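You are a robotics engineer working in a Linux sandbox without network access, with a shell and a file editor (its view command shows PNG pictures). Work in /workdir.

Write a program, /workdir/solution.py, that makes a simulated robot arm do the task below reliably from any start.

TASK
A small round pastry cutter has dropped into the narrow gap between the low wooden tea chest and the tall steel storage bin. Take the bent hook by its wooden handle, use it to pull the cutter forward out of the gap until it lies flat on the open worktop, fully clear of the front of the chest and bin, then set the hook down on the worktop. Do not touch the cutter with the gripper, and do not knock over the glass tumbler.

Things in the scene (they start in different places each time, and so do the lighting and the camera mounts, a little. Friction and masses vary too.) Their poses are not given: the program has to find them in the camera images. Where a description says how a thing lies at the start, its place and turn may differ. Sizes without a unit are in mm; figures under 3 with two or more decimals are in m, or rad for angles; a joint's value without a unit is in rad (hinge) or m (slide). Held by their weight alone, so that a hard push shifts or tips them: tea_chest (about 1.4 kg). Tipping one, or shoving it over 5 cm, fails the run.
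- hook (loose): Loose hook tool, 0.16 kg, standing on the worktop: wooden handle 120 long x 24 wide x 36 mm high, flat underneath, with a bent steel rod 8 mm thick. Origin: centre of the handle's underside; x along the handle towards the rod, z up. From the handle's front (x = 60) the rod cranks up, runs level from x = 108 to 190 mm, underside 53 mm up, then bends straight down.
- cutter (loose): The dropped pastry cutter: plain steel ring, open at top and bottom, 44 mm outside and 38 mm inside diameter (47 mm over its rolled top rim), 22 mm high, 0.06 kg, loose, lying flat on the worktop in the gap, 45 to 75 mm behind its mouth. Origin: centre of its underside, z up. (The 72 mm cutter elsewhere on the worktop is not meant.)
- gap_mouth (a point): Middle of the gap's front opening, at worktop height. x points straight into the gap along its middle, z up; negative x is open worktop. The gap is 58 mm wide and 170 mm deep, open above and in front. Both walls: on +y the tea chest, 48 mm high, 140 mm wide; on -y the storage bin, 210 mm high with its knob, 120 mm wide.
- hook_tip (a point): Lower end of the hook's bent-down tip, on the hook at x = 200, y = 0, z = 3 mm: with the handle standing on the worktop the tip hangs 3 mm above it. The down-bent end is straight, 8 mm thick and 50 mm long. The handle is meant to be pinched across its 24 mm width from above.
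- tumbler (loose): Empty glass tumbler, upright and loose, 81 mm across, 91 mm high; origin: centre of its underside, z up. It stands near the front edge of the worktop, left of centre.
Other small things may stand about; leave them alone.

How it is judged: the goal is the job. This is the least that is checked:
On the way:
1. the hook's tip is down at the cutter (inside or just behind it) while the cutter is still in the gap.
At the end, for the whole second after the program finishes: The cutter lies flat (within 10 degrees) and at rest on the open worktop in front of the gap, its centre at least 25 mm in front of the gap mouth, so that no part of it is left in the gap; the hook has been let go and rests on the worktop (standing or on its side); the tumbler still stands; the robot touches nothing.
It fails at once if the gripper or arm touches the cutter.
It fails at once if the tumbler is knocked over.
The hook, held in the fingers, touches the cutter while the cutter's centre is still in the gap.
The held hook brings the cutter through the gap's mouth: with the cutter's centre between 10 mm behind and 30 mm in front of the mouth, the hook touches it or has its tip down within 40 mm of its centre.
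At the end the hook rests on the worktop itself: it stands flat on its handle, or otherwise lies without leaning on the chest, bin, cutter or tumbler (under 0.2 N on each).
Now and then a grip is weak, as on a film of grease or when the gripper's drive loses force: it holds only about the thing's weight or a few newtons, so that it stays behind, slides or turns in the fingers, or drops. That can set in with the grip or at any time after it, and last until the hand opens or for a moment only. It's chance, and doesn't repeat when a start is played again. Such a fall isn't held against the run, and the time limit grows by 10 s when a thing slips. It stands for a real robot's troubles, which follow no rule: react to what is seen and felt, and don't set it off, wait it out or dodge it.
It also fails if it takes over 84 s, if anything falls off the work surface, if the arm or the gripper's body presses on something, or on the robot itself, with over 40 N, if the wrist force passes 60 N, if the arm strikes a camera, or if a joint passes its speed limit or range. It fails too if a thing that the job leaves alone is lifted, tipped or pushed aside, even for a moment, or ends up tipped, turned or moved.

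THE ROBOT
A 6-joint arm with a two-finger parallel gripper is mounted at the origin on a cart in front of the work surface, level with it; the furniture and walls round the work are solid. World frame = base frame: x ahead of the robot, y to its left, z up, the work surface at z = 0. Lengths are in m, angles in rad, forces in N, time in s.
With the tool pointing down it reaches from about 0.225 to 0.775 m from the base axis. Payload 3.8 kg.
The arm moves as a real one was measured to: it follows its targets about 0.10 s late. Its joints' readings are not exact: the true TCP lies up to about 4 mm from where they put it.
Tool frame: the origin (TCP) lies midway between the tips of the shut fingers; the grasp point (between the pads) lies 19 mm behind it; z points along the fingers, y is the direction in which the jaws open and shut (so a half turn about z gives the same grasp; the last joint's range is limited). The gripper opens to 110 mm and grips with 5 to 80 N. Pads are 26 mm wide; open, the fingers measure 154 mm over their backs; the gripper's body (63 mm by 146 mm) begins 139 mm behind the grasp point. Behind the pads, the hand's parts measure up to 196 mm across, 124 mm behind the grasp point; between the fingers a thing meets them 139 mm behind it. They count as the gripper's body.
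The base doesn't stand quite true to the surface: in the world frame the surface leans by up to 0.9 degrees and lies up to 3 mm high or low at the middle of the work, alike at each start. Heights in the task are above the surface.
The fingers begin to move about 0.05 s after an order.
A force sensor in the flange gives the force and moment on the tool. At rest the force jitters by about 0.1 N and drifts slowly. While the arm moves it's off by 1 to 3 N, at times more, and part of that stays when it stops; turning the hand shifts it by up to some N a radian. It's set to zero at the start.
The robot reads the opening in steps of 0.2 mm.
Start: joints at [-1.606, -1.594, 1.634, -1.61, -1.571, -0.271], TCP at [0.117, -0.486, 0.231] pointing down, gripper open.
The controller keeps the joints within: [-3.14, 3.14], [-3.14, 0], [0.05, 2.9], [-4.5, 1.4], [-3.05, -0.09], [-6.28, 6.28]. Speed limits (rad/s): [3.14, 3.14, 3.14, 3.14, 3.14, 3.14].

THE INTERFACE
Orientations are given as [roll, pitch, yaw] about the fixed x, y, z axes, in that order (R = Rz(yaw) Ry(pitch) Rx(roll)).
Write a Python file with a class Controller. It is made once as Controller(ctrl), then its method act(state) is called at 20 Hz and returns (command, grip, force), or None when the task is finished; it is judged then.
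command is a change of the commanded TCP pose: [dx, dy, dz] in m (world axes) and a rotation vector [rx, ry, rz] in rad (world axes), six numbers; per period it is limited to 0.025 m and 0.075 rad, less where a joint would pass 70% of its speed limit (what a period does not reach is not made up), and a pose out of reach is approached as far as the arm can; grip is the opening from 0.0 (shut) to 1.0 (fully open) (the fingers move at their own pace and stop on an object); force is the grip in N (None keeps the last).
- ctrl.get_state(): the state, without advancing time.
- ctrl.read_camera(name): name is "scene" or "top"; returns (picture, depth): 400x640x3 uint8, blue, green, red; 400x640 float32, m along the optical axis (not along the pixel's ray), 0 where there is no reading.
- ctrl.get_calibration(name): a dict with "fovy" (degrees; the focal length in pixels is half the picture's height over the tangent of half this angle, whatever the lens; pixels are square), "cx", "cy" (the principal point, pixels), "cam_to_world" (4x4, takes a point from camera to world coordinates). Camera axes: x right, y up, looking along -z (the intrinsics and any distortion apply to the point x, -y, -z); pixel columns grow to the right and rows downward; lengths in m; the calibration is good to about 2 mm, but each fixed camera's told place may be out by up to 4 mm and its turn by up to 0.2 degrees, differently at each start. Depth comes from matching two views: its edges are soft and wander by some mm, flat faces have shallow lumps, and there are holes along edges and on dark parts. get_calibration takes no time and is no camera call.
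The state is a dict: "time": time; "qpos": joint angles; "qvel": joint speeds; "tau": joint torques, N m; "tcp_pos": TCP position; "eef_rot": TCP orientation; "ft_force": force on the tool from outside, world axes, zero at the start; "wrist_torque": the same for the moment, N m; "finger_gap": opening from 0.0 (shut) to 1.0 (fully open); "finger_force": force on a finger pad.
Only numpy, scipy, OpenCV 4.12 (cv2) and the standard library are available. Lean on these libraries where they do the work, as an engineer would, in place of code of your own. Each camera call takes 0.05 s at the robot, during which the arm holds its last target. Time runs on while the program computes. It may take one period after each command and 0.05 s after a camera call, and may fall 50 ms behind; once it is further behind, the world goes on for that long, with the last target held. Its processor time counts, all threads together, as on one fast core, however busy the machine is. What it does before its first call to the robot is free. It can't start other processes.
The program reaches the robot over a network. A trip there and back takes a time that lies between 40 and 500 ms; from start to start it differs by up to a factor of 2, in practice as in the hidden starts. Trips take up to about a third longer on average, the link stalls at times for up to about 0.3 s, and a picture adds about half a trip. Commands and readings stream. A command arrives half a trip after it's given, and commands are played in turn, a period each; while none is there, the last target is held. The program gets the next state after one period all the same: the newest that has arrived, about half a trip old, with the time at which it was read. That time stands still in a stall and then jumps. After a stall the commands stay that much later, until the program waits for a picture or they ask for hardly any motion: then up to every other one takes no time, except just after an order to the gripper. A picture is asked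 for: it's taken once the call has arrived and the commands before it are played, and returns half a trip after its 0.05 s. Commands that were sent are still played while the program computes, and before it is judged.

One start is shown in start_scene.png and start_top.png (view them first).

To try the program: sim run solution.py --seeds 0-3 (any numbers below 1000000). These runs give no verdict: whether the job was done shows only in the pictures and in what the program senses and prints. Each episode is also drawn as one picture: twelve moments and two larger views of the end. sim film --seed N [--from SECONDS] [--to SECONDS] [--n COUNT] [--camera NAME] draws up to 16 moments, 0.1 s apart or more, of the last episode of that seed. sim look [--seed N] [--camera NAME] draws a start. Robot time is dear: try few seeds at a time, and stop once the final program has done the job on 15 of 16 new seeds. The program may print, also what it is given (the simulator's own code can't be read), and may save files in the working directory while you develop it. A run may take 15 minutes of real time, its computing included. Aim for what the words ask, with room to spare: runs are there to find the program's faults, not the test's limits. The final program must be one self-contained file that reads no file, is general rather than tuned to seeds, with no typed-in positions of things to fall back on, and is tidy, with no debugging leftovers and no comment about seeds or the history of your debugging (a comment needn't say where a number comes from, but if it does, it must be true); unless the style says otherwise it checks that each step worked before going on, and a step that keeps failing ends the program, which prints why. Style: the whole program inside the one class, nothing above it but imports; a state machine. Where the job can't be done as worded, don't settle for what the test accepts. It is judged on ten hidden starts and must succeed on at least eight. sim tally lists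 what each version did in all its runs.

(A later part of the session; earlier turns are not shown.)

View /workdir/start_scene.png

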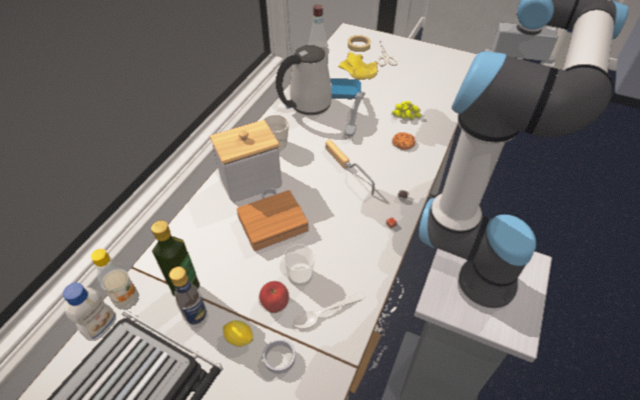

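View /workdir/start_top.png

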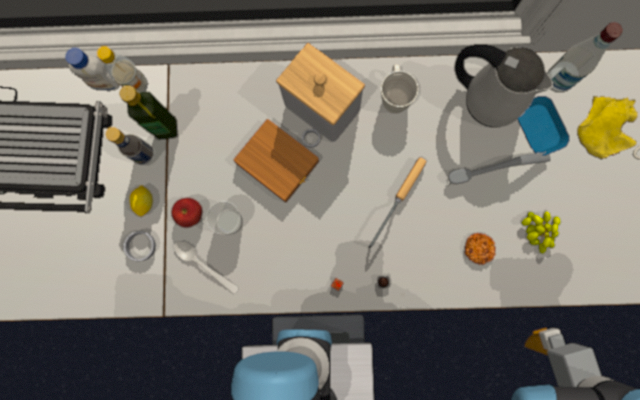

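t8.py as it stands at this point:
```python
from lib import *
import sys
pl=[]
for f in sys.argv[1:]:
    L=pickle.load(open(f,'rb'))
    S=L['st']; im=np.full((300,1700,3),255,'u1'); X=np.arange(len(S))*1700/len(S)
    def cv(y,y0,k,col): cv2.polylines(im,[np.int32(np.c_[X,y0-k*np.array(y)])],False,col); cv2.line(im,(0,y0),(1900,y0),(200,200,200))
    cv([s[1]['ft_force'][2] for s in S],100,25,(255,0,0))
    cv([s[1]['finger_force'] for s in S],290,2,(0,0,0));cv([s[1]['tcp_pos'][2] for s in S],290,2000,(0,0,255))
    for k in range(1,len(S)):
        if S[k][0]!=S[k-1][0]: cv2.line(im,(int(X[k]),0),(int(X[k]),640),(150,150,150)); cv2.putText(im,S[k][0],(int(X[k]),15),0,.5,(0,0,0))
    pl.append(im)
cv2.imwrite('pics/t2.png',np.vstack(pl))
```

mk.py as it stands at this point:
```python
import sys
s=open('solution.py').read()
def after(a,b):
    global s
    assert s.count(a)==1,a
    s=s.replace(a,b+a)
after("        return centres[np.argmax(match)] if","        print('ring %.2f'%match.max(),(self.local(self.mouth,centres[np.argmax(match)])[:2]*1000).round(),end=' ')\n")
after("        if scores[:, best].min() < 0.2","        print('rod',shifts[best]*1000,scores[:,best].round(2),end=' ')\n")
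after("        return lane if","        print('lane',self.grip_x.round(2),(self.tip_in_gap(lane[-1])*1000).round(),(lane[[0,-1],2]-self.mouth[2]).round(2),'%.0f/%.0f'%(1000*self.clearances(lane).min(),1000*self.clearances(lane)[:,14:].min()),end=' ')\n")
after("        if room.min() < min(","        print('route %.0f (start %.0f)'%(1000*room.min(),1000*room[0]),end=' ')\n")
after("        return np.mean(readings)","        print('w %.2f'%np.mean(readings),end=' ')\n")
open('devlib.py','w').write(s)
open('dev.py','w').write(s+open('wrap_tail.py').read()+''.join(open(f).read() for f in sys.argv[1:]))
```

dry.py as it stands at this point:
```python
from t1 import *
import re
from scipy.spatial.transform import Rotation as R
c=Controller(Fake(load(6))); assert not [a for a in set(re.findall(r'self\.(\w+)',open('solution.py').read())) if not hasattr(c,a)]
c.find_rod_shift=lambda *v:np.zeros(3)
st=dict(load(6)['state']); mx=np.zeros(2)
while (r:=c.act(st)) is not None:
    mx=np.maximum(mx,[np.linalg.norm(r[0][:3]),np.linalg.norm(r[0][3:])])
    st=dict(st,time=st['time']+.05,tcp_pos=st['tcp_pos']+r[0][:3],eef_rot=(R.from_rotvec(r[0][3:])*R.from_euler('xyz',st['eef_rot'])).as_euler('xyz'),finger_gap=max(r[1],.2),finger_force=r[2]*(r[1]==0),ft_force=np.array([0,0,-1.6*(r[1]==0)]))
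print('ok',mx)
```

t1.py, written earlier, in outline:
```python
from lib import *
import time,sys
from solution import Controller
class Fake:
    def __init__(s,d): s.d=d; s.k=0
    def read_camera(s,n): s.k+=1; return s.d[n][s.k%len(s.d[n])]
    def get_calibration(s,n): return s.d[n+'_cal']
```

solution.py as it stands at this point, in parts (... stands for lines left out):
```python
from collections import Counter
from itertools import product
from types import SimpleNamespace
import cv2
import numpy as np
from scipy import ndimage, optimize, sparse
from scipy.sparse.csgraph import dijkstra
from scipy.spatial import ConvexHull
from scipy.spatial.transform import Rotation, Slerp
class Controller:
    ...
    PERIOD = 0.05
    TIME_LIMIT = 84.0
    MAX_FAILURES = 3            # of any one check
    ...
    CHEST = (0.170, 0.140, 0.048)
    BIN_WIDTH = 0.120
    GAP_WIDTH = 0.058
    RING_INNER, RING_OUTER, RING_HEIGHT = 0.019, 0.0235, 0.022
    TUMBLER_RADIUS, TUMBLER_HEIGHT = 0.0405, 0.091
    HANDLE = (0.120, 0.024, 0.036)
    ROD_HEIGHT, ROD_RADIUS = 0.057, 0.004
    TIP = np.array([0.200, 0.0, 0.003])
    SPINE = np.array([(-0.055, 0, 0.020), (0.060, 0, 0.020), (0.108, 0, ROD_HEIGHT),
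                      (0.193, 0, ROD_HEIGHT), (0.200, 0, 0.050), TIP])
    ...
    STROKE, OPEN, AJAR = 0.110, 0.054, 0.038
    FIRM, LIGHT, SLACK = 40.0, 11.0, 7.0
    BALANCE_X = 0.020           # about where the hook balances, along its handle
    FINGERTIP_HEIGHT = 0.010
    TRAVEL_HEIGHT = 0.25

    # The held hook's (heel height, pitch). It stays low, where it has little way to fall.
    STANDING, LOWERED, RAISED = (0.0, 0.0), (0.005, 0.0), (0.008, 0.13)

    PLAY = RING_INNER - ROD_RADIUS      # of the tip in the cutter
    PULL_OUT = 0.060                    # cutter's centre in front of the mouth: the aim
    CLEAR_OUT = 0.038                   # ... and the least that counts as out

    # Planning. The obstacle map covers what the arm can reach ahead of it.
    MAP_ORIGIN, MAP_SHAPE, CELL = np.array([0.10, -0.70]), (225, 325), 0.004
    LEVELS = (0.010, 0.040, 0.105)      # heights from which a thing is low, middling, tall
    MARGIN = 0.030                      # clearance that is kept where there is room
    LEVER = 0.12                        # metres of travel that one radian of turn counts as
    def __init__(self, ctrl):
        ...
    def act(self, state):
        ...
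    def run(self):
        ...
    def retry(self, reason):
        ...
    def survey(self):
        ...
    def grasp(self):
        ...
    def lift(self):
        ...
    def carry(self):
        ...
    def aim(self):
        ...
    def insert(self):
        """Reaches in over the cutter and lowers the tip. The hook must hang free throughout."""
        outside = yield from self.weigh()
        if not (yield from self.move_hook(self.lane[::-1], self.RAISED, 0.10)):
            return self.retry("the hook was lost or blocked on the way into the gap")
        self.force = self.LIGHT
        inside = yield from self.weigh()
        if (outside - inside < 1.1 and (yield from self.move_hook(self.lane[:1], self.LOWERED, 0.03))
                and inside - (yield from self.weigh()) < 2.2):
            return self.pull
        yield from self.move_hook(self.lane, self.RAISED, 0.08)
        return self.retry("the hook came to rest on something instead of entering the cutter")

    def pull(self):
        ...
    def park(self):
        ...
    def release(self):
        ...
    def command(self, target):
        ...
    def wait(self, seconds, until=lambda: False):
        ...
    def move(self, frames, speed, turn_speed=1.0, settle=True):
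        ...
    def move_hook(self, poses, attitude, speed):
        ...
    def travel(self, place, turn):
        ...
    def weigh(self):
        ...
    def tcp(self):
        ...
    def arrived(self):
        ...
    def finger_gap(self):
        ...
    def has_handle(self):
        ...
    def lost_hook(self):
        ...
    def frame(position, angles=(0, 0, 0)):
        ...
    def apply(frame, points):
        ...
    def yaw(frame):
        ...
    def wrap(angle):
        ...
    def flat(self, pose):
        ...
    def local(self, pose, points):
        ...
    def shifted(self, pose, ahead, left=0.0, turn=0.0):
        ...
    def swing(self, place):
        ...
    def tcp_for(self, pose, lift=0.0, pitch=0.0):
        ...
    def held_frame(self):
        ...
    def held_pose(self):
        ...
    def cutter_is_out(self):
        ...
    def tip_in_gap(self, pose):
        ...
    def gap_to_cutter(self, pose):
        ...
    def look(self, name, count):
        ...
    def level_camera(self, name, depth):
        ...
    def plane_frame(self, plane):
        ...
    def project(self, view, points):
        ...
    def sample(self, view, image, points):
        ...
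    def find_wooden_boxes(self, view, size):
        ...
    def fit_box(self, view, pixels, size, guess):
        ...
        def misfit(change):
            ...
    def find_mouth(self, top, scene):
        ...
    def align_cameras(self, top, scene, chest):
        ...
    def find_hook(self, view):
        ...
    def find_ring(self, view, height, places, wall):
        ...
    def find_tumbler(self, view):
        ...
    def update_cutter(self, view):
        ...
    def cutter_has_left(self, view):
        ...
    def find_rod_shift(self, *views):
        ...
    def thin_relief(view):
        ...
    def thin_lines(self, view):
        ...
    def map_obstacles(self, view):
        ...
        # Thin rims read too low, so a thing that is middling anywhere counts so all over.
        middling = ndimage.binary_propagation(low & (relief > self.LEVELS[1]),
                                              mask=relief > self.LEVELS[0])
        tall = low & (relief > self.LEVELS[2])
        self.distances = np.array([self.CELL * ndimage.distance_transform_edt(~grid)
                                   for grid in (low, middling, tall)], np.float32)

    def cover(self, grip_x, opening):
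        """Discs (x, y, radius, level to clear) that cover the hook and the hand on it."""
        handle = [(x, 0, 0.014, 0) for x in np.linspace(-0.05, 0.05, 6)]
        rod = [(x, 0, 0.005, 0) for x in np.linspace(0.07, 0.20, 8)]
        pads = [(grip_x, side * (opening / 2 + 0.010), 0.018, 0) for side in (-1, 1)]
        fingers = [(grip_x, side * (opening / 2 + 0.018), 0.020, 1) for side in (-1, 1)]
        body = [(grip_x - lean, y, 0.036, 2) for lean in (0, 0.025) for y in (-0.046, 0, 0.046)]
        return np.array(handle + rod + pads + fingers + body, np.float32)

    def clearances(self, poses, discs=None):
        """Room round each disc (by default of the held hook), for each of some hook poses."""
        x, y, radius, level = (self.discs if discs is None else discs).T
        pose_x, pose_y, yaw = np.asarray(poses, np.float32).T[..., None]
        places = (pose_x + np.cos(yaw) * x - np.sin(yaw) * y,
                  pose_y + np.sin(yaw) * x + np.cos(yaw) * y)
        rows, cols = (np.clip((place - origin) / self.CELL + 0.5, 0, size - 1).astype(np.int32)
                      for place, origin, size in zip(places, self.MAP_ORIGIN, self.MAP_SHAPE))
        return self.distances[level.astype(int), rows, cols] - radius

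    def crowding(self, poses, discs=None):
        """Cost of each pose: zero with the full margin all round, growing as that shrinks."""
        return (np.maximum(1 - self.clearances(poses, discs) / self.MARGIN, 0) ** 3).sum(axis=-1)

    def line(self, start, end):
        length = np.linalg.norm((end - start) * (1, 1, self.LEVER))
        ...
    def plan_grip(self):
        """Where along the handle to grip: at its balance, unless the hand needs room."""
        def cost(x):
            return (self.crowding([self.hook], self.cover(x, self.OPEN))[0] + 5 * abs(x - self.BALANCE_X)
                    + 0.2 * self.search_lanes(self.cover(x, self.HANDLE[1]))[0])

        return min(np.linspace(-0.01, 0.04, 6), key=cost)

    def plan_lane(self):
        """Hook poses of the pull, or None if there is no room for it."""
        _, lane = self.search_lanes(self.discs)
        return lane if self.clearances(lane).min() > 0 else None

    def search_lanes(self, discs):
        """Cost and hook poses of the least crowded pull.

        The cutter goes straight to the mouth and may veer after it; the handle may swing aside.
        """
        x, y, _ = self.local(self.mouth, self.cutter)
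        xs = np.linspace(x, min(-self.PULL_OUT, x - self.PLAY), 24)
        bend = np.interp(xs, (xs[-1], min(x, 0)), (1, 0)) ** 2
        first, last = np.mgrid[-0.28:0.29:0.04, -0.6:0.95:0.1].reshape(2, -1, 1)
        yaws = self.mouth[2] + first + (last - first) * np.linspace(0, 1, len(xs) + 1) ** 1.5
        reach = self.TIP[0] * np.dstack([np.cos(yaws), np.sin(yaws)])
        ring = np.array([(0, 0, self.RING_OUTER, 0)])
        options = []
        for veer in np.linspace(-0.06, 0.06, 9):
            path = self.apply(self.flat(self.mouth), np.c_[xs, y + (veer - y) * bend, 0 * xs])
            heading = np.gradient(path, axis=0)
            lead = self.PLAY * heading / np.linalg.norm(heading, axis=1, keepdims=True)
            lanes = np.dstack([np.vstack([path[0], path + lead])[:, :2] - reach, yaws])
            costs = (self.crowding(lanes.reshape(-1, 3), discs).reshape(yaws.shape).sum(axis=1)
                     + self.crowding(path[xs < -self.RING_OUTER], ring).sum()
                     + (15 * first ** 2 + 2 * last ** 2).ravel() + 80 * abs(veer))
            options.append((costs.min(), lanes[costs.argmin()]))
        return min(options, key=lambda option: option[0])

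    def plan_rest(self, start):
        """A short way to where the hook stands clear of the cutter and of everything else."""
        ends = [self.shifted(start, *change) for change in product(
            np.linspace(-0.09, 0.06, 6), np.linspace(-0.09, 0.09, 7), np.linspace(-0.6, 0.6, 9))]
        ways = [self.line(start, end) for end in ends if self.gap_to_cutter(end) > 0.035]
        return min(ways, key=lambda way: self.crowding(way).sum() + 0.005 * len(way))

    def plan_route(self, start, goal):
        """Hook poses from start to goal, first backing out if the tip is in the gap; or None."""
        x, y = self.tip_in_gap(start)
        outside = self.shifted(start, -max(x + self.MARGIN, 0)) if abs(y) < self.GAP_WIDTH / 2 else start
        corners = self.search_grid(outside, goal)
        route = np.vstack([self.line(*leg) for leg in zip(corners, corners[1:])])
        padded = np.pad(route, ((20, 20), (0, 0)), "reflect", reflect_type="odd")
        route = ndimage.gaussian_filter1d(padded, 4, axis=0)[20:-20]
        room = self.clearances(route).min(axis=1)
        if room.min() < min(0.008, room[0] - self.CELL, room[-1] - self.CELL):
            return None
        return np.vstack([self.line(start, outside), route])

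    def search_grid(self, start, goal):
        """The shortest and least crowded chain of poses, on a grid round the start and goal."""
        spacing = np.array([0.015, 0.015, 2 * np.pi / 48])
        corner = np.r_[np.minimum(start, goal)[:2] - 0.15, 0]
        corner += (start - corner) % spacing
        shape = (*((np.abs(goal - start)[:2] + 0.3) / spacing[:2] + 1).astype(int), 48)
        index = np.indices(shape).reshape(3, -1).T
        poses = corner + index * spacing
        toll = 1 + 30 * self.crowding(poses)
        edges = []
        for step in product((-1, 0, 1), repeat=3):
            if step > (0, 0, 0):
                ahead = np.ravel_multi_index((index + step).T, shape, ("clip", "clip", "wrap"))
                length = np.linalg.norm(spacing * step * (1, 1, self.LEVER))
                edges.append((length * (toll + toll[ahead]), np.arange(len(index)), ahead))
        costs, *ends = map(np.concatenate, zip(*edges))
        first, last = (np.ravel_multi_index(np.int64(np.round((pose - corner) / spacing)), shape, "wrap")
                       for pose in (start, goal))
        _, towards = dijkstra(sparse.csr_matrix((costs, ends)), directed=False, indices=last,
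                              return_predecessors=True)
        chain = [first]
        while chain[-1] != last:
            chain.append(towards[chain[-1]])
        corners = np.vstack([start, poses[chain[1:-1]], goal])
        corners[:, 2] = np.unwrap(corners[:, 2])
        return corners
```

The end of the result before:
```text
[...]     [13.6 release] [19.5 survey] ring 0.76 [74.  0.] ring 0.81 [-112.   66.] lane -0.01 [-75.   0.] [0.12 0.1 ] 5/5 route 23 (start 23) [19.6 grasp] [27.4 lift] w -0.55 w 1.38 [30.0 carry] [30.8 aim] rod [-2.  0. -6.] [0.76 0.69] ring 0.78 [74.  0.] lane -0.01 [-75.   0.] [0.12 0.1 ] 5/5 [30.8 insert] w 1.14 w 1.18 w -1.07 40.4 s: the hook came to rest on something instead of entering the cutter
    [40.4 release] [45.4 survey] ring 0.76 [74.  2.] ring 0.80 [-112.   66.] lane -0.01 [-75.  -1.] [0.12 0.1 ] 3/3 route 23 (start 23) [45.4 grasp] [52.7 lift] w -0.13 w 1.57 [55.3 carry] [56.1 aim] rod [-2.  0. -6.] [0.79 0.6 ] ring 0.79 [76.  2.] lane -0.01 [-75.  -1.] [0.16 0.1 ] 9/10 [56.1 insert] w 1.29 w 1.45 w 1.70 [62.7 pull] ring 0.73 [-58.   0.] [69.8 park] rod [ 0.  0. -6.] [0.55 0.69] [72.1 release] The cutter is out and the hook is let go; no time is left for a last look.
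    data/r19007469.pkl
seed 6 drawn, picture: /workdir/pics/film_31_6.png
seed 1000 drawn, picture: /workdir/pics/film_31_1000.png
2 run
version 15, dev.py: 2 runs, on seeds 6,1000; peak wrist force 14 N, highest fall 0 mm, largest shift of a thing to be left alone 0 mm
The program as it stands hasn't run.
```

```bash
cd /workdir; python3 t8.py data/r19007469.pkl data/r18945805.pkl
```

View /workdir/pics/t2.png

View /workdir/pics/film_31_1000.png

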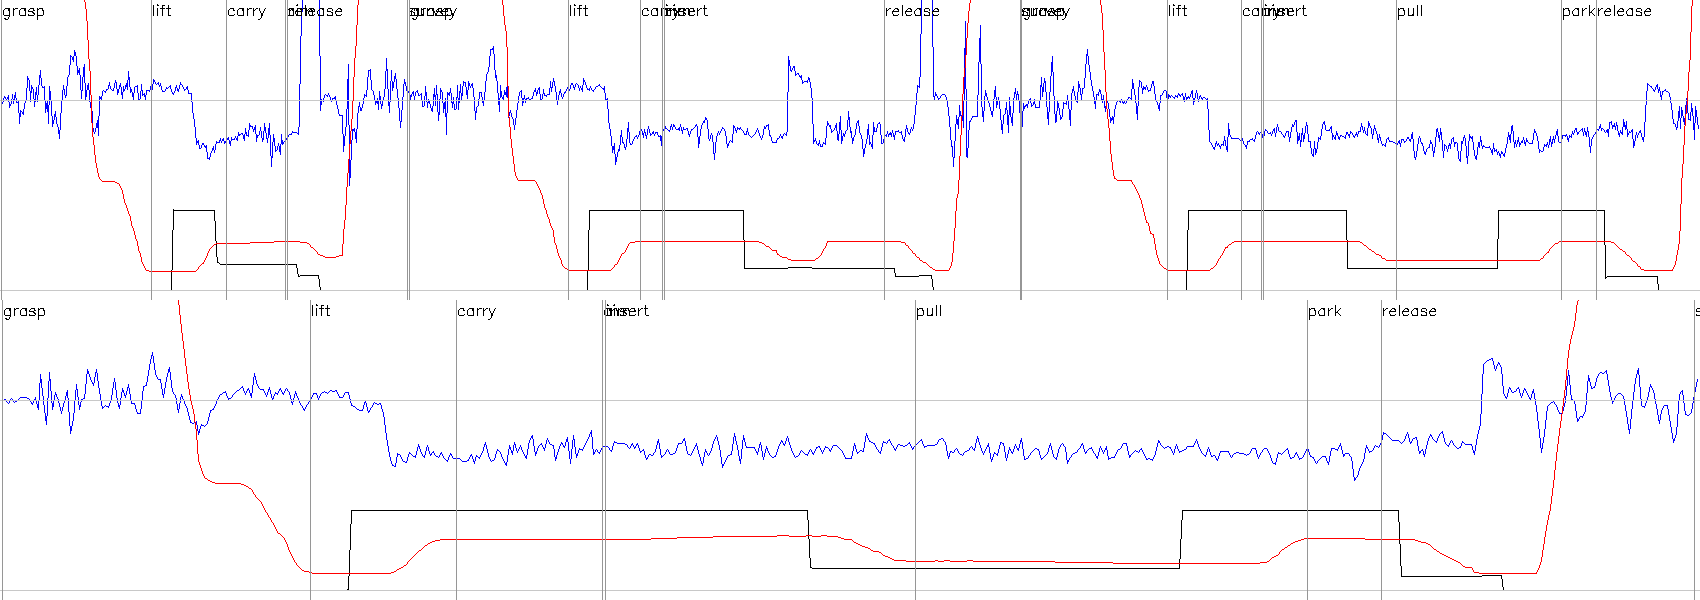

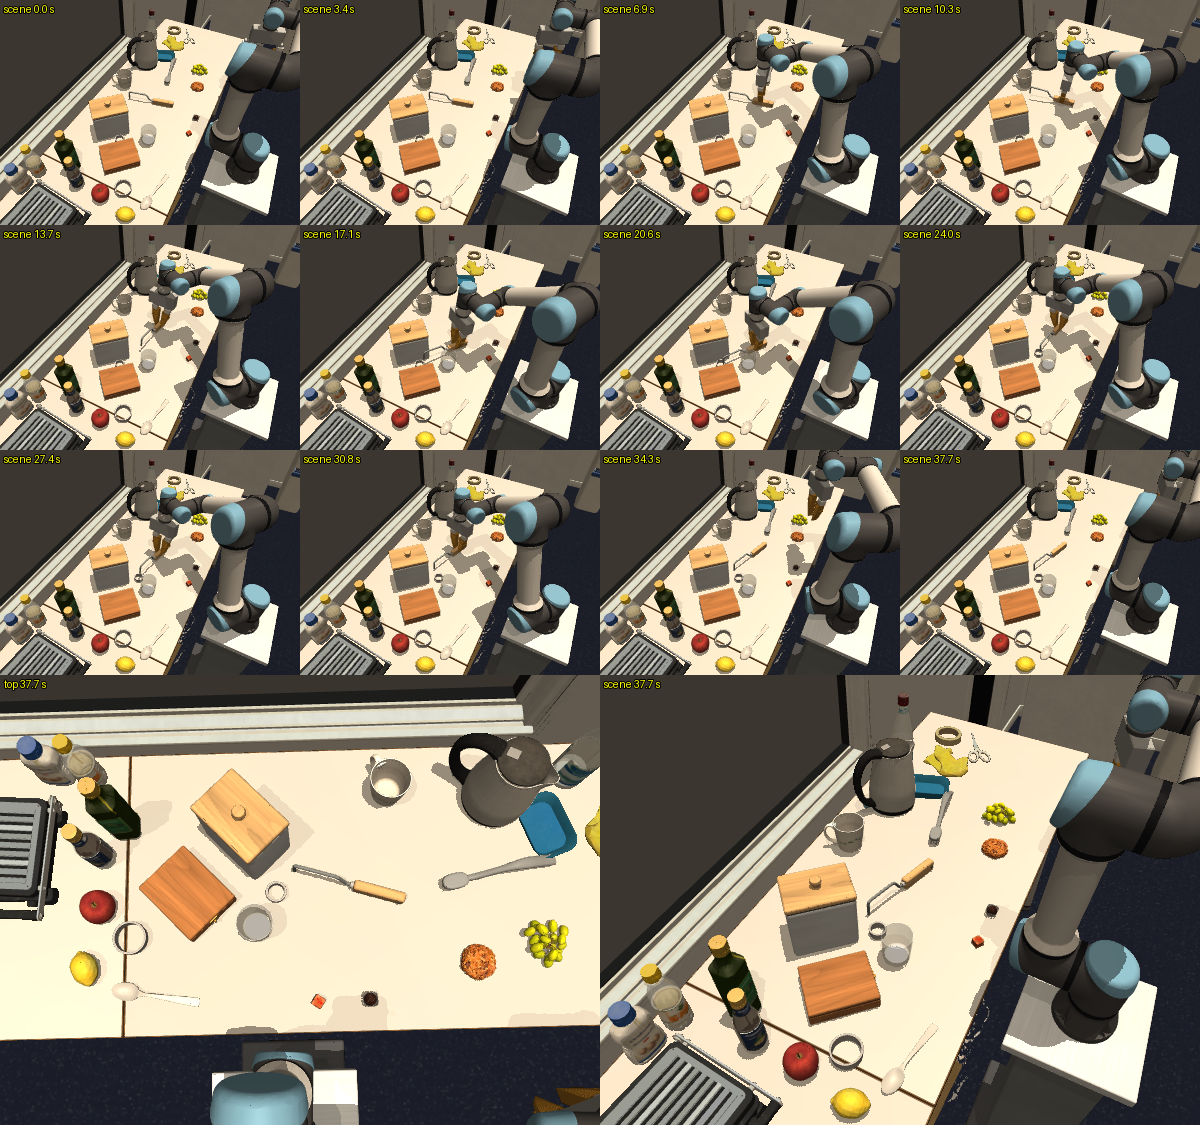

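```bash
cd /workdir; python3 - <<'E'
s=open('solution.py').read()
def rep(a,b):
    global s
    assert s.count(a)==1,a
    s=s.replace(a,b)
def between(a,b,new):
    global s
    i=s.index(a); j=s.index(b,i); s=s[:i]+new+s[j:]
between("    STANDING, LOWERED, RAISED","\n    PLAY",'''    RAISED = (0.008, 0.13)      # tip well above the cutter's rim
    ENTERED = (0.008, 0.012)    # tip below the rim, well above the worktop
    LOWERED = (0.005, 0.0)
    STANDING = (0.0, 0.0)
''')
rep("self.lane[:1], self.LOWERED, 0.03","self.lane[:1], self.ENTERED, 0.03")
between("    def cover(","        pose_x, pose_y",'''    def cover(self, grip_x, opening):
        """Discs (x, y, radius, level to clear, weight) that cover the hook and the hand on it."""
        handle = [(x, 0, 0.014, 0, 1) for x in np.linspace(-0.05, 0.05, 6)]
        rod = [(x, 0, 0.005, 0, 1) for x in np.linspace(0.07, 0.20, 8)]
        pads = [(grip_x, side * (opening / 2 + 0.010), 0.018, 0, 5) for side in (-1, 1)]
        fingers = [(grip_x, side * (opening / 2 + 0.018), 0.020, 1, 5) for side in (-1, 1)]
        body = [(grip_x - lean, y, 0.036, 2, 3) for lean in (0, 0.025) for y in (-0.046, 0, 0.046)]
        return np.array(handle + rod + pads + fingers + body, np.float32)

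    def clearances(self, poses, discs):
        """Room round each disc, for each of some poses."""
        x, y, radius, level, _ = discs.T
''')
between("    def crowding(","    def line(",'''    def crowding(self, poses, discs):
        """Cost of each pose: zero with the full margin all round, growing as that shrinks."""
        return np.maximum(1 - self.clearances(poses, discs) / self.MARGIN, 0) ** 3 @ discs[:, 4]

''')
rep("self.clearances(lane)","self.clearances(lane, self.discs)");rep("self.clearances(route)","self.clearances(route, self.discs)")
rep("self.crowding(way)","self.crowding(way, self.discs)");rep("self.crowding(poses)","self.crowding(poses, self.discs)")
rep("(0, 0, self.RING_OUTER, 0)","(0, 0, self.RING_OUTER, 0, 2)")
between("            return (self.crowding([self.hook]","    def plan_lane",'''            return (40 * abs(x - self.BALANCE_X)
                    + self.crowding([self.hook], self.cover(x, self.OPEN))[0]
                    + 0.2 * self.search_lanes(self.cover(x, self.HANDLE[1]))[0])

        return min(np.linspace(-0.01, 0.04, 6), key=cost)

''')
open('solution.py','w').write(s)
m=open('mk.py').read().replace("self.clearances(lane)","self.clearances(lane,self.discs)"); open('mk.py','w').write(m)
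E
python3 mk.py; python3 dry.py|tail -1; cat > t14.py <<'E'
from t1 import *
from devlib import Controller
import glob
for f in sorted(glob.glob('data/r*.pkl')):
    L=pickle.load(open(f,'rb'))
    c=Controller(Fake({'top':[p[2] for p in L['pics'][:3]],'scene':[p[2] for p in L['pics'][3:5]],'top_cal':L['cal']['top'],'scene_cal':L['cal']['scene']})); st=L['st'][0][1]; print(f[5:],end=' '); c.act(st);c.act(st)
    print('open %.0f'%(1000*c.clearances([c.hook],c.cover(c.grip_x,c.OPEN))[0,14:].min()))
E
python3 t14.py
```

```text
ok [0.0221 0.0501]
r1000.pkl ring 0.72 [58. -2.] ring 0.79 [-82.  42.] lane 0.02 [-67. -73.] [0.24 0.5 ] 6/12 route 27 (start 77) open 98
r16024636.pkl ring 0.75 [66.  6.] ring 0.56 [-139.  177.] lane 0.02 [-75.  -3.] [0.16 0.1 ] 9/66 route 60 (start 82) open 128
r16028233.pkl ring 0.76 [66.  6.] ring 0.30 [-238.   39.] lane 0.02 [-75.  -3.] [0.16 0.  ] 9/65 route 28 (start 82) open 92
r16029262.pkl ring 0.77 [74.  2.] ring 0.80 [-112.   66.] lane 0.02 [-75.  -1.] [0.28 0.2 ] 4/23 route 26 (start 98) open 124
r16036624.pkl ring 0.77 [60. -6.] ring 0.76 [-76. 177.] lane 0.02 [-75.   3.] [-0.08  0.  ] 12/26 route 15 (start 15) open 15
r16893778.pkl ring 0.81 [62.  0.] ring 0.75 [-142.   81.] lane 0.02 [-75.  -0.] [0.2 0.2] 11/27 route 26 (start 26) open 73
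r17014306.pkl ring 0.78 [54. -4.] ring 0.20 [-244.   15.] lane -0.01 [-75.   2.] [-0.04  0.  ] 12/89 route 28 (start 28) open 20
r17104232.pkl ring 0.77 [44. -4.] ring 0.28 [-127.  -24.] lane 0.02 [-75.   2.] [0. 0.] 18/93 route 37 (start 74) open 80
r17199128.pkl ring 0.70 [54.  0.] ring 0.29 [-124.  -39.] lane 0.02 [-75.  -0.] [0.08 0.1 ] 15/80 route 35 (start 57) open 40
r17810458.pkl ring 0.77 [44. -4.] ring 0.28 [-127.  -24.] lane 0.02 [-75.   2.] [0. 0.] 18/93 route 37 (start 74) open 80
r17920001.pkl ring 0.79 [66. -6.] ring 0.30 [-73.  36.] lane 0.02 [-75.   3.] [-0.04  0.  ] 9/51 route 32 (start 57) open 48
r18670866.pkl ring 0.72 [58. -2.] ring 0.79 [-82.  42.] lane 0.02 [-67. -73.] [0.24 0.5 ] 6/12 route 27 (start 77) open 98
r18945805.pkl ring 0.72 [58. -2.] ring 0.79 [-82.  42.] lane 0.02 [-67. -73.] [0.24 0.5 ] 6/12 route 27 (start 77) open 98
r19007469.pkl ring 0.77 [74.  2.] ring 0.80 [-112.   66.] lane 0.02 [-75.  -1.] [0.28 0.2 ] 4/23 route 26 (start 98) open 124
r88471186.pkl ring 0.83 [72.  4.] ring 0.25 [-163.  -57.] lane 0.02 [-75.  -2.] [0.08 0.1 ] 12/67 route 29 (start 44) open 44
r88482120.pkl ring 0.84 [52.  4.] ring 0.70 [-109.  177.] lane 0.02 [-75.  -2.] [0.12 0.  ] 12/83 route 31 (start 94) open 106
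```

```bash
cd /workdir; md5sum solution.py; sim run solution.py --seeds 2000-2003
```

```text
2b39e899adebfbb31151eafb8adb5fbd  solution.py
seed 2000: ran (37.48 s, 1.12 s of it while the program computed)
  peaks (forces smoothed over 0.04 s; joint_speed as a share of its limit): {'wrist_N': 16.82, 'joint_speed': 0.46}
  printed:
    Done: the cutter is 64 mm in front of the gap, the hook stands free.
seed 2001: ran (67.08 s, 2.02 s of it while the program computed)
  peaks (forces smoothed over 0.04 s; joint_speed as a share of its limit): {'wrist_N': 16.26, 'joint_speed': 0.55}
  printed:
    14.3 s: the hook has slipped in the fingers
    42.3 s: the hook has slipped in the fingers
    Done: the cutter is 58 mm in front of the gap, the hook stands free.
seed 2002: ran (39.43 s, 0.97 s of it while the program computed)
  peaks (forces smoothed over 0.04 s; joint_speed as a share of its limit): {'wrist_N': 17.54, 'joint_speed': 0.3}
  printed:
    Done: the cutter is 62 mm in front of the gap, the hook stands free.
seed 2003: ran (38.93 s, 1.02 s of it while the program computed)
  peaks (forces smoothed over 0.04 s; joint_speed as a share of its limit): {'wrist_N': 5.34, 'joint_speed': 0.31}
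  printed:
    Done: the cutter is 56 mm in front of the gap, the hook stands free.
seed 2000 drawn, picture: /workdir/pics/film_35_2000.png
seed 2001 drawn, picture: /workdir/pics/film_35_2001.png
seed 2002 drawn, picture: /workdir/pics/film_35_2002.png
seed 2003 drawn, picture: /workdir/pics/film_35_2003.png
4 run
```

View /workdir/pics/film_35_2001.png

```bash
cd /workdir; a=$(sim film --seed 2001 --from 9.5 --to 15 --n 6 --camera scene | grep -o '/.*png'); b=$(sim film --seed 2001 --from 38 --to 43 --n 6 --camera scene| grep -o '/.*png'); python3 -c "
import cv2,numpy as np
R=[]
for f in('$a','$b'):
    I=cv2.imread(f); R.append(np.hstack([cv2.resize(I[r*300:,c*400:][90:200,150:260],None,fx=3,fy=3,interpolation=2) for r in(0,1) for c in(0,1,2)]))
cv2.imwrite('pics/t1.png',np.vstack(R))"
```

View /workdir/pics/t1.png

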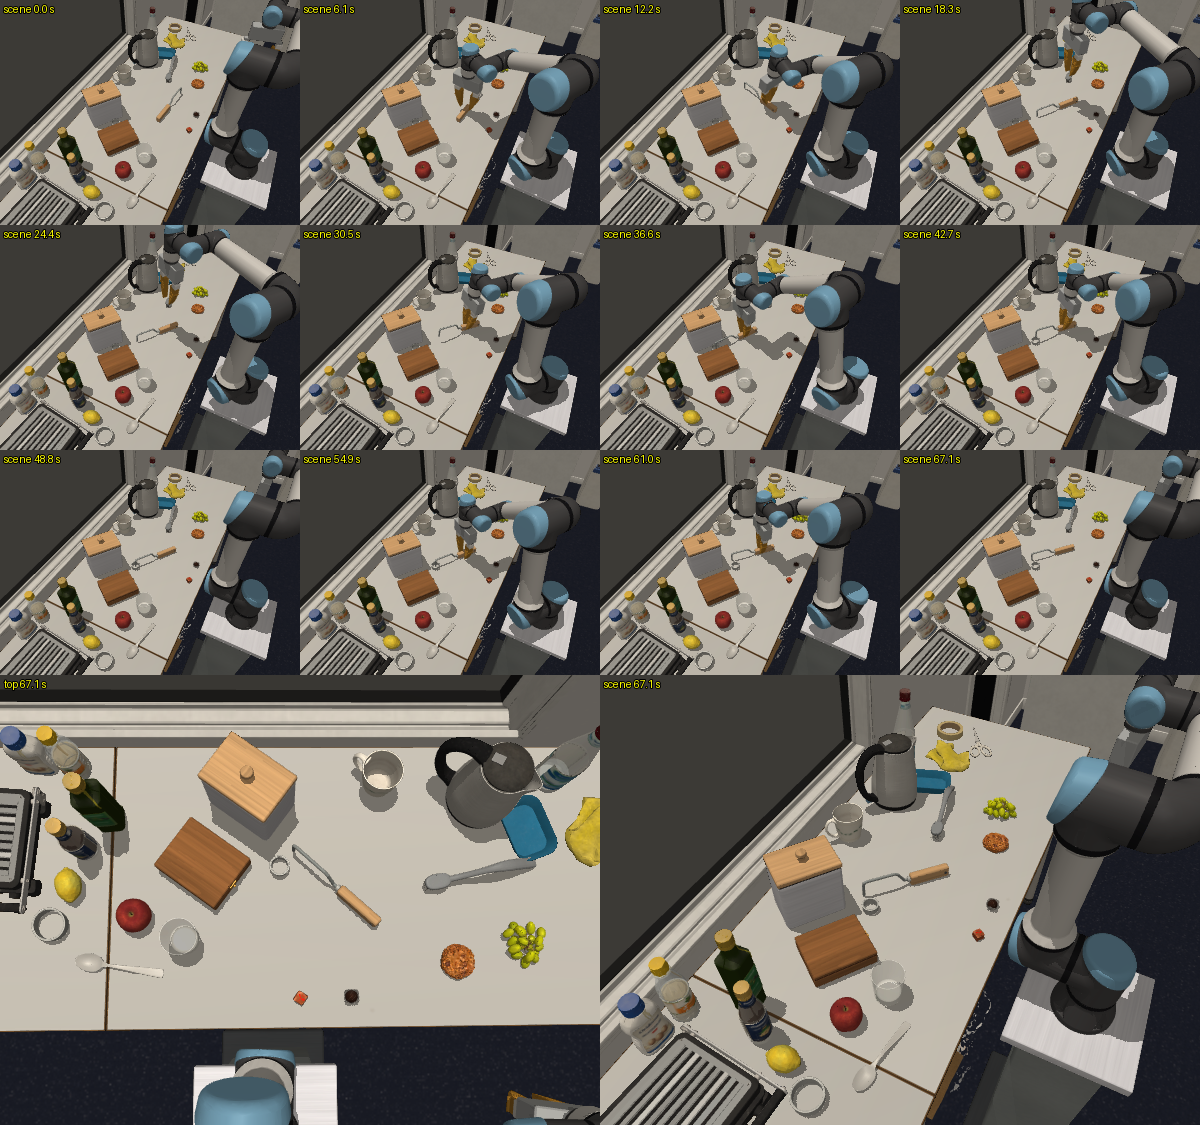

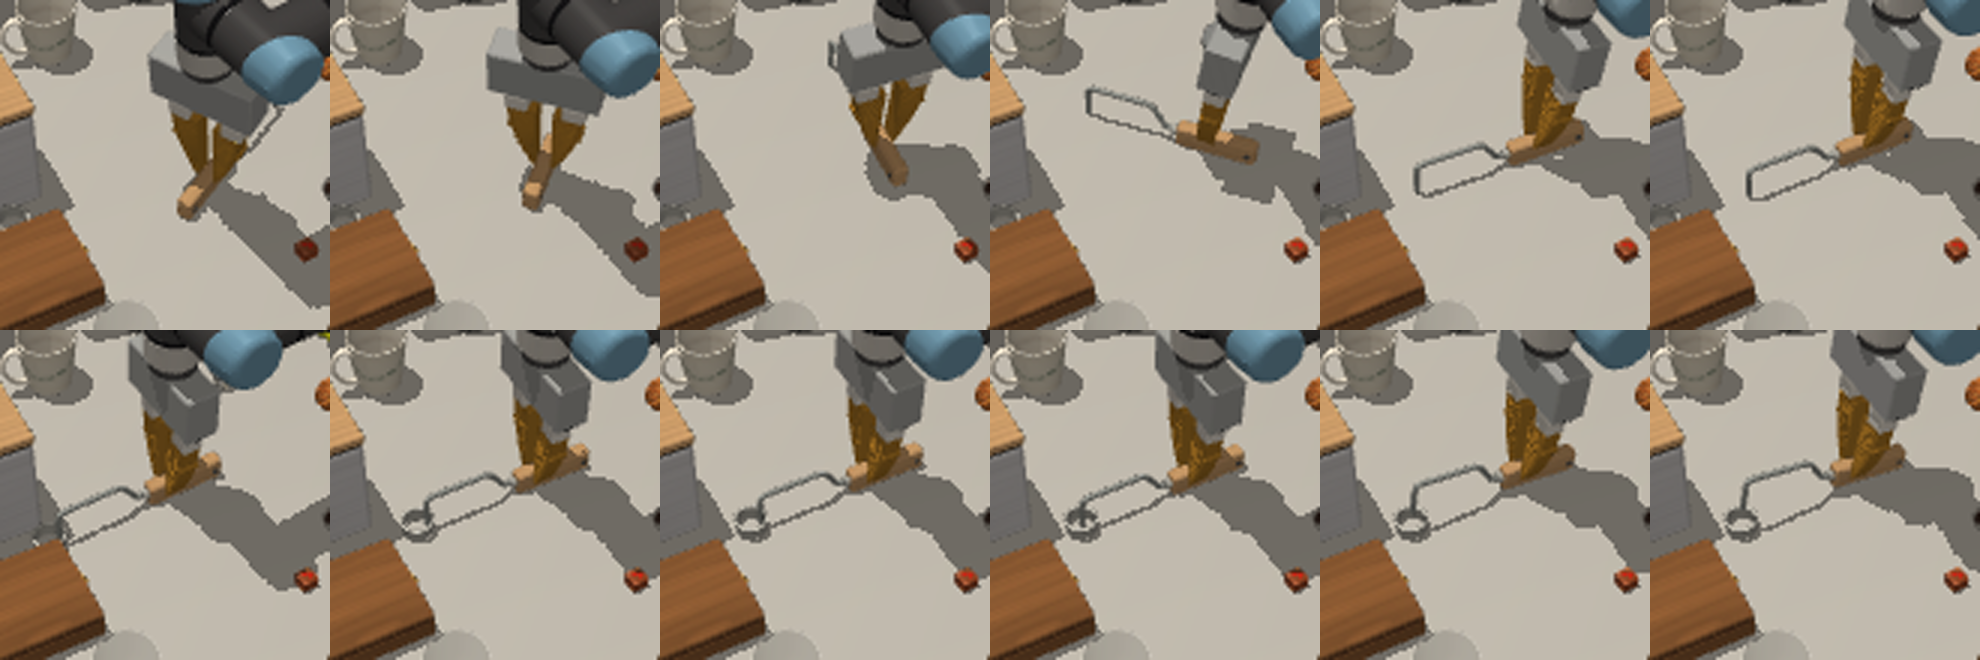

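```bash
cd /workdir; sim run solution.py --seeds 2004-2009 | grep -v drawn; sim tally | tail -2
```

```text
seed 2004: ran (35.65 s, 0.93 s of it while the program computed)
  peaks (forces smoothed over 0.04 s; joint_speed as a share of its limit): {'wrist_N': 4.72, 'joint_speed': 0.49}
  printed:
    Done: the cutter is 60 mm in front of the gap, the hook stands free.
seed 2005: ran (37.73 s, 0.92 s of it while the program computed)
  peaks (forces smoothed over 0.04 s; joint_speed as a share of its limit): {'wrist_N': 3.43, 'joint_speed': 0.27}
  printed:
    Done: the cutter is 58 mm in front of the gap, the hook stands free.
seed 2006: ran (43.18 s, 0.96 s of it while the program computed)
  peaks (forces smoothed over 0.04 s; joint_speed as a share of its limit): {'wrist_N': 3.45, 'joint_speed': 0.47}
  printed:
    Done: the cutter is 60 mm in front of the gap, the hook stands free.
seed 2007: ran (47.91 s, 1.43 s of it while the program computed)
  peaks (forces smoothed over 0.04 s; joint_speed as a share of its limit): {'wrist_N': 16.94, 'joint_speed': 0.29}
  printed:
    9.0 s: the hook did not come up with the fingers
    Done: the cutter is 56 mm in front of the gap, the hook stands free.
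seed 2008: ran (52.01 s, 1.52 s of it while the program computed)
  peaks (forces smoothed over 0.04 s; joint_speed as a share of its limit): {'wrist_N': 14.73, 'joint_speed': 0.45}
  printed:
    11.4 s: the hook has slipped in the fingers
    Done: the cutter is 62 mm in front of the gap, the hook stands free.
seed 2009: ran (35.43 s, 1.25 s of it while the program computed)
  peaks (forces smoothed over 0.04 s; joint_speed as a share of its limit): {'wrist_N': 5.17, 'joint_speed': 0.31}
  printed:
    Done: the cutter is 58 mm in front of the gap, the hook stands free.
6 run
version 15, dev.py: 2 runs, on seeds 6,1000; peak wrist force 14 N, highest fall 0 mm, largest shift of a thing to be left alone 0 mm
version 16, solution.py as it stands: 10 runs, on seeds 2000-2009; peak wrist force 18 N, highest fall 0 mm, largest shift of a thing to be left alone 0 mm
```

```bash
cd /workdir; sim run solution.py --seeds 2010-2015 | grep -v drawn; sim tally | tail -1; md5sum solution.py; python3 -c "
import cv2,numpy as np,glob
I=[cv2.putText(cv2.imread(glob.glob(f'pics/film_*_{s}.png')[0])[700:1050,70:530].copy(),str(s),(5,25),0,.8,(0,0,255),2) for s in range(2000,2016)]
cv2.imwrite('pics/t1.png',np.vstack([np.hstack(I[r*4:r*4+4]) for r in range(4)]))"
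```

View /workdir/pics/t1.png

```text
seed 2010: ran (34.09 s, 1.31 s of it while the program computed)
  peaks (forces smoothed over 0.04 s; joint_speed as a share of its limit): {'wrist_N': 3.3, 'joint_speed': 0.48}
  printed:
    Done: the cutter is 56 mm in front of the gap, the hook stands free.
seed 2011: ran (35.18 s, 0.97 s of it while the program computed)
  peaks (forces smoothed over 0.04 s; joint_speed as a share of its limit): {'wrist_N': 2.42, 'joint_speed': 0.52}
  printed:
    Done: the cutter is 56 mm in front of the gap, the hook stands free.
seed 2012: ran (39.23 s, 1.25 s of it while the program computed)
  peaks (forces smoothed over 0.04 s; joint_speed as a share of its limit): {'wrist_N': 4.42, 'joint_speed': 0.48}
  printed:
    Done: the cutter is 62 mm in front of the gap, the hook stands free.
seed 2013: ran (35.91 s, 1.52 s of it while the program computed)
  peaks (forces smoothed over 0.04 s; joint_speed as a share of its limit): {'wrist_N': 2.54, 'joint_speed': 0.27}
  printed:
    Done: the cutter is 60 mm in front of the gap, the hook stands free.
seed 2014: ran (38.48 s, 1.19 s of it while the program computed)
  peaks (forces smoothed over 0.04 s; joint_speed as a share of its limit): {'wrist_N': 4.06, 'joint_speed': 0.28}
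  printed:
    Done: the cutter is 62 mm in front of the gap, the hook stands free.
seed 2015: ran (34.54 s, 1.32 s of it while the program computed)
  peaks (forces smoothed over 0.04 s; joint_speed as a share of its limit): {'wrist_N': 2.58, 'joint_speed': 0.49}
  printed:
    Done: the cutter is 60 mm in front of the gap, the hook stands free.
6 run
version 16, solution.py as it stands: 16 runs, on seeds 2000-2015; peak wrist force 18 N, highest fall 0 mm, largest shift of a thing to be left alone 0 mm
2b39e899adebfbb31151eafb8adb5fbd  solution.py
```

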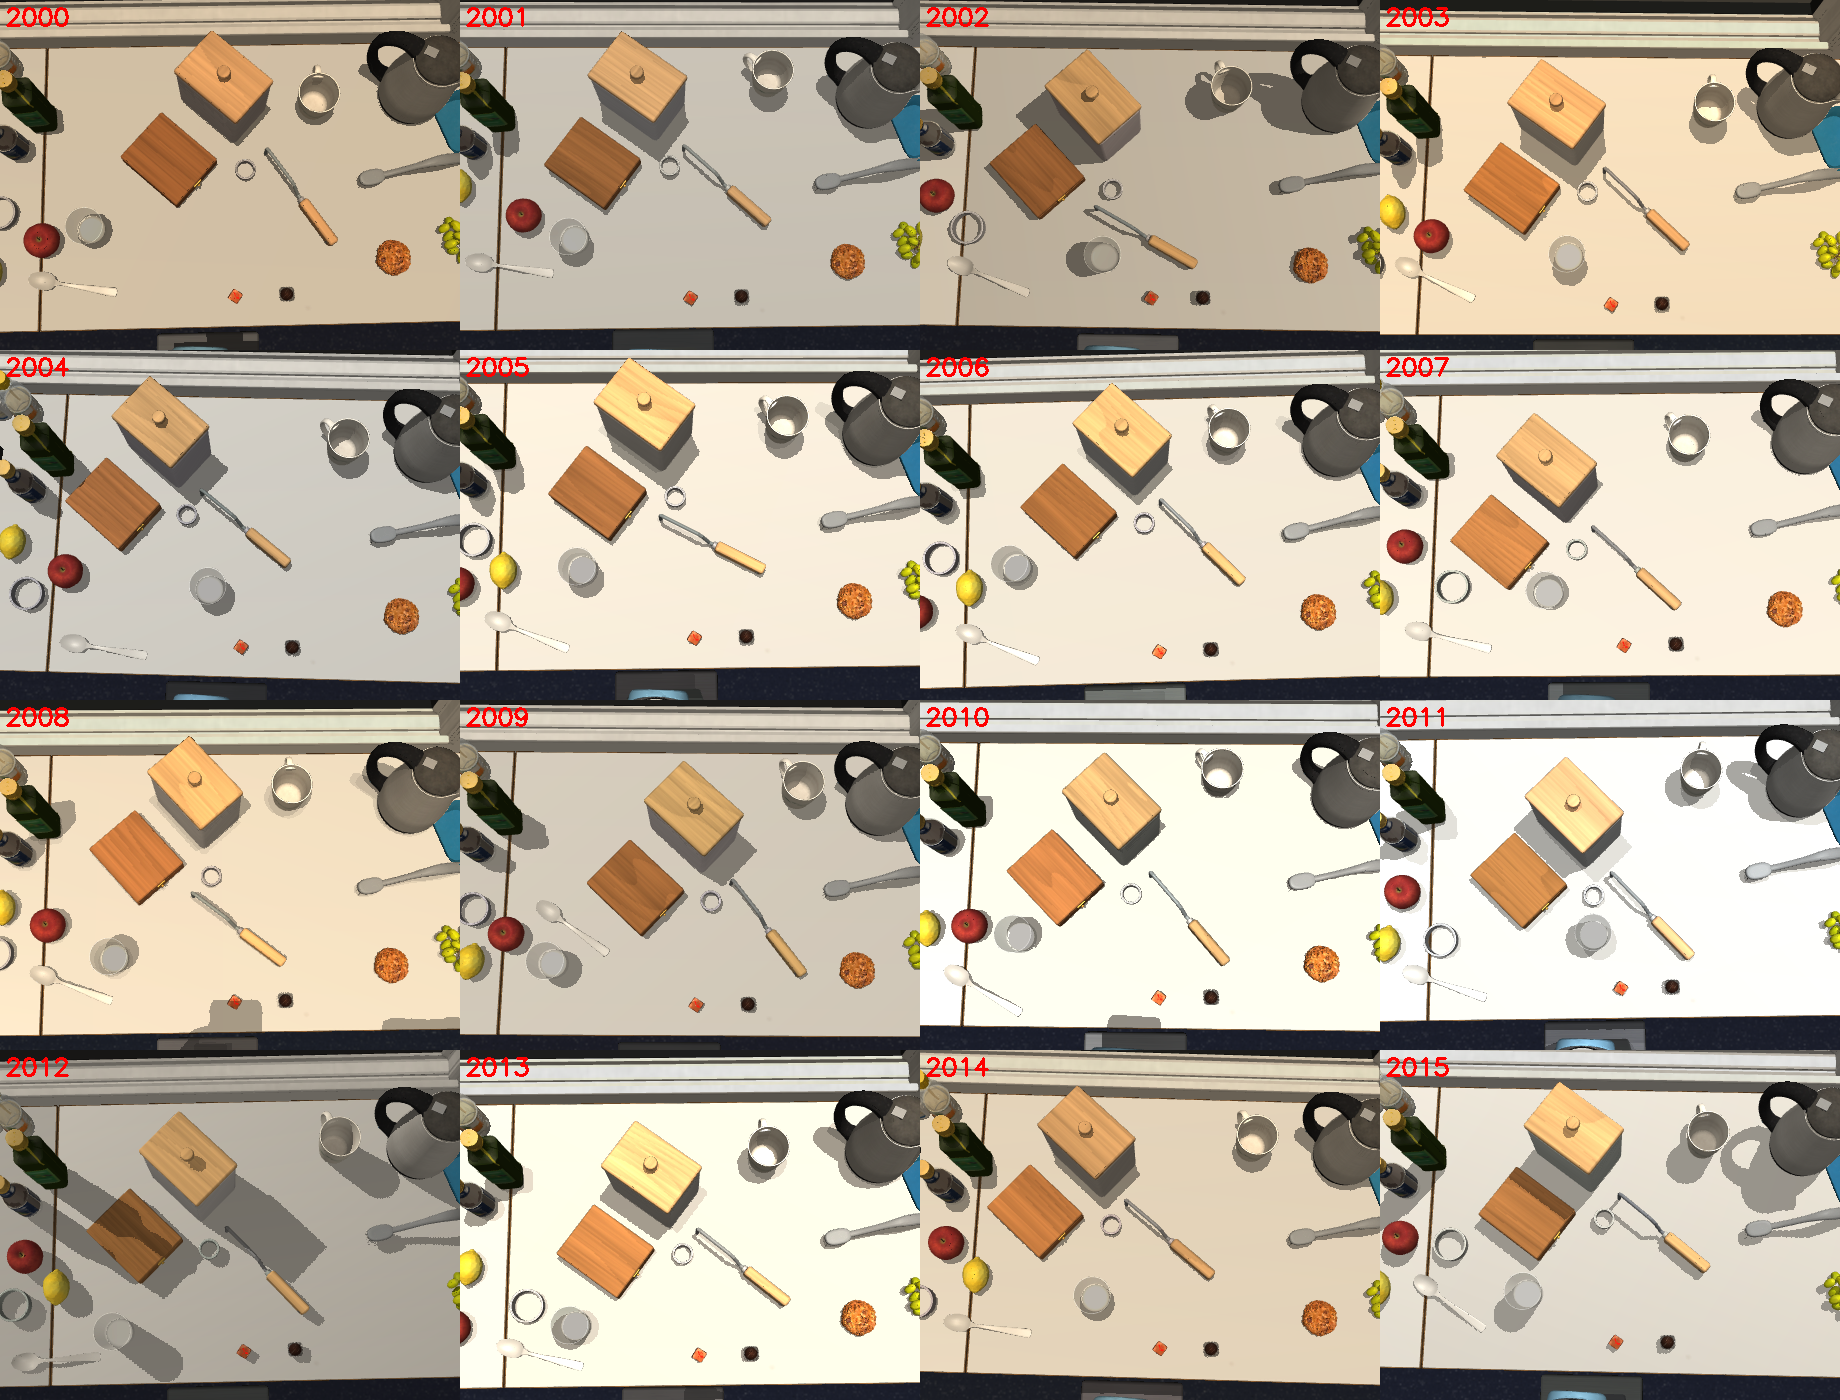

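```bash
cd /workdir; grep -nEi 'dbg|seed|snap|pickle|open\(|todo' solution.py; grep -nE '^[^ ]' solution.py; grep -n '#' solution.py | grep -v -- '---'; md5sum solution.py; sim tally
```

```text
1:from collections import Counter
2:from itertools import product
3:from types import SimpleNamespace
5:import cv2
6:import numpy as np
7:from scipy import ndimage, optimize, sparse
8:from scipy.sparse.csgraph import dijkstra
9:from scipy.spatial import ConvexHull
10:from scipy.spatial.transform import Rotation, Slerp
13:class Controller:
29:    MAX_FAILURES = 3            # of any one check
31:    # Sizes of the things, m. Points of the hook are in its own frame.
43:    # The grip. Under the lesser forces the handle gives in the fingers when it meets something.
46:    BALANCE_X = 0.020           # about where the hook balances, along its handle
50:    # The held hook's (heel height, pitch). It stays low, where it has little way to fall.
51:    RAISED = (0.008, 0.13)      # tip well above the cutter's rim
52:    ENTERED = (0.008, 0.012)    # tip below the rim, well above the worktop
56:    PLAY = RING_INNER - ROD_RADIUS      # of the tip in the cutter
57:    PULL_OUT = 0.060                    # cutter's centre in front of the mouth: the aim
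58:    CLEAR_OUT = 0.038                   # ... and the least that counts as out
60:    # Planning. The obstacle map covers what the arm can reach ahead of it.
62:    LEVELS = (0.010, 0.040, 0.105)      # heights from which a thing is low, middling, tall
63:    MARGIN = 0.030                      # clearance that is kept where there is room
64:    LEVER = 0.12                        # metres of travel that one radian of turn counts as
70:        self.home = None        # TCP frame at the start, out of the cameras' way
71:        self.target = None      # commanded TCP frame in the world
76:        self.worktop = None     # worktop frame in the world
109:            # The cameras give the worktop's slope; its height is nearer zero than they can tell.
123:            # A hook let go near the mouth may hide the cutter under its tip.
274:            force += 0.07 * (self.state["ft_force"] - force)    # follows the sensor's drift
439:        for least in (0.24, 0.17, 0.11):    # glare pales the wood, warm light tints the shadows
462:        # The fourth unknown is how far the colour bleeds over the silhouette.
586:            # Its thin rim smears along the line of sight, so its true circle is put in instead.
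597:        # What is not seen as worktop counts as a low obstacle, so the hook stays off the edge.
601:        # Thin rims read too low, so a thing that is middling anywhere counts so all over.
2b39e899adebfbb31151eafb8adb5fbd  solution.py
versions 1-4: 15 runs
version 5, dev.py: 1 runs, on seeds 20; peak wrist force 37 N, highest fall 2 mm, largest shift of a thing to be left alone 0 mm
version 6, dev.py: 1 runs, on seeds 25; peak wrist force 16 N, highest fall 0 mm, largest shift of a thing to be left alone 0 mm
version 7, dev.py: 1 runs, on seeds 19; peak wrist force 5 N, highest fall 1 mm, largest shift of a thing to be left alone 0 mm
version 8, dev.py: 1 runs, on seeds 25; peak wrist force 3 N, highest fall 0 mm, largest shift of a thing to be left alone 0 mm
version 9, dev.py: 1 runs, on seeds 29; peak wrist force 2 N, highest fall 0 mm, largest shift of a thing to be left alone 0 mm
version 10, dev.py: 2 runs, on seeds 20,31; peak wrist force 3 N, highest fall 0 mm, largest shift of a thing to be left alone 0 mm
version 11, dev.py: 1 runs, on seeds 25; peak wrist force 17 N, highest fall 0 mm, largest shift of a thing to be left alone 0 mm
version 12, dev.py: 1 runs, on seeds 31; peak wrist force 17 N, highest fall 3 mm, largest shift of a thing to be left alone 0 mm
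version 13, solution.py: 4 runs, on seeds 1000-1003; peak wrist force 14 N, highest fall 0 mm, largest shift of a thing to be left alone 0 mm
version 14, dev.py: 1 runs, on seeds 1000; peak wrist force 0 N, highest fall 0 mm, largest shift of a thing to be left alone 0 mm
version 15, dev.py: 2 runs, on seeds 6,1000; peak wrist force 14 N, highest fall 0 mm, largest shift of a thing to be left alone 0 mm
version 16, solution.py as it stands: 16 runs, on seeds 2000-2015; peak wrist force 18 N, highest fall 0 mm, largest shift of a thing to be left alone 0 mm
```

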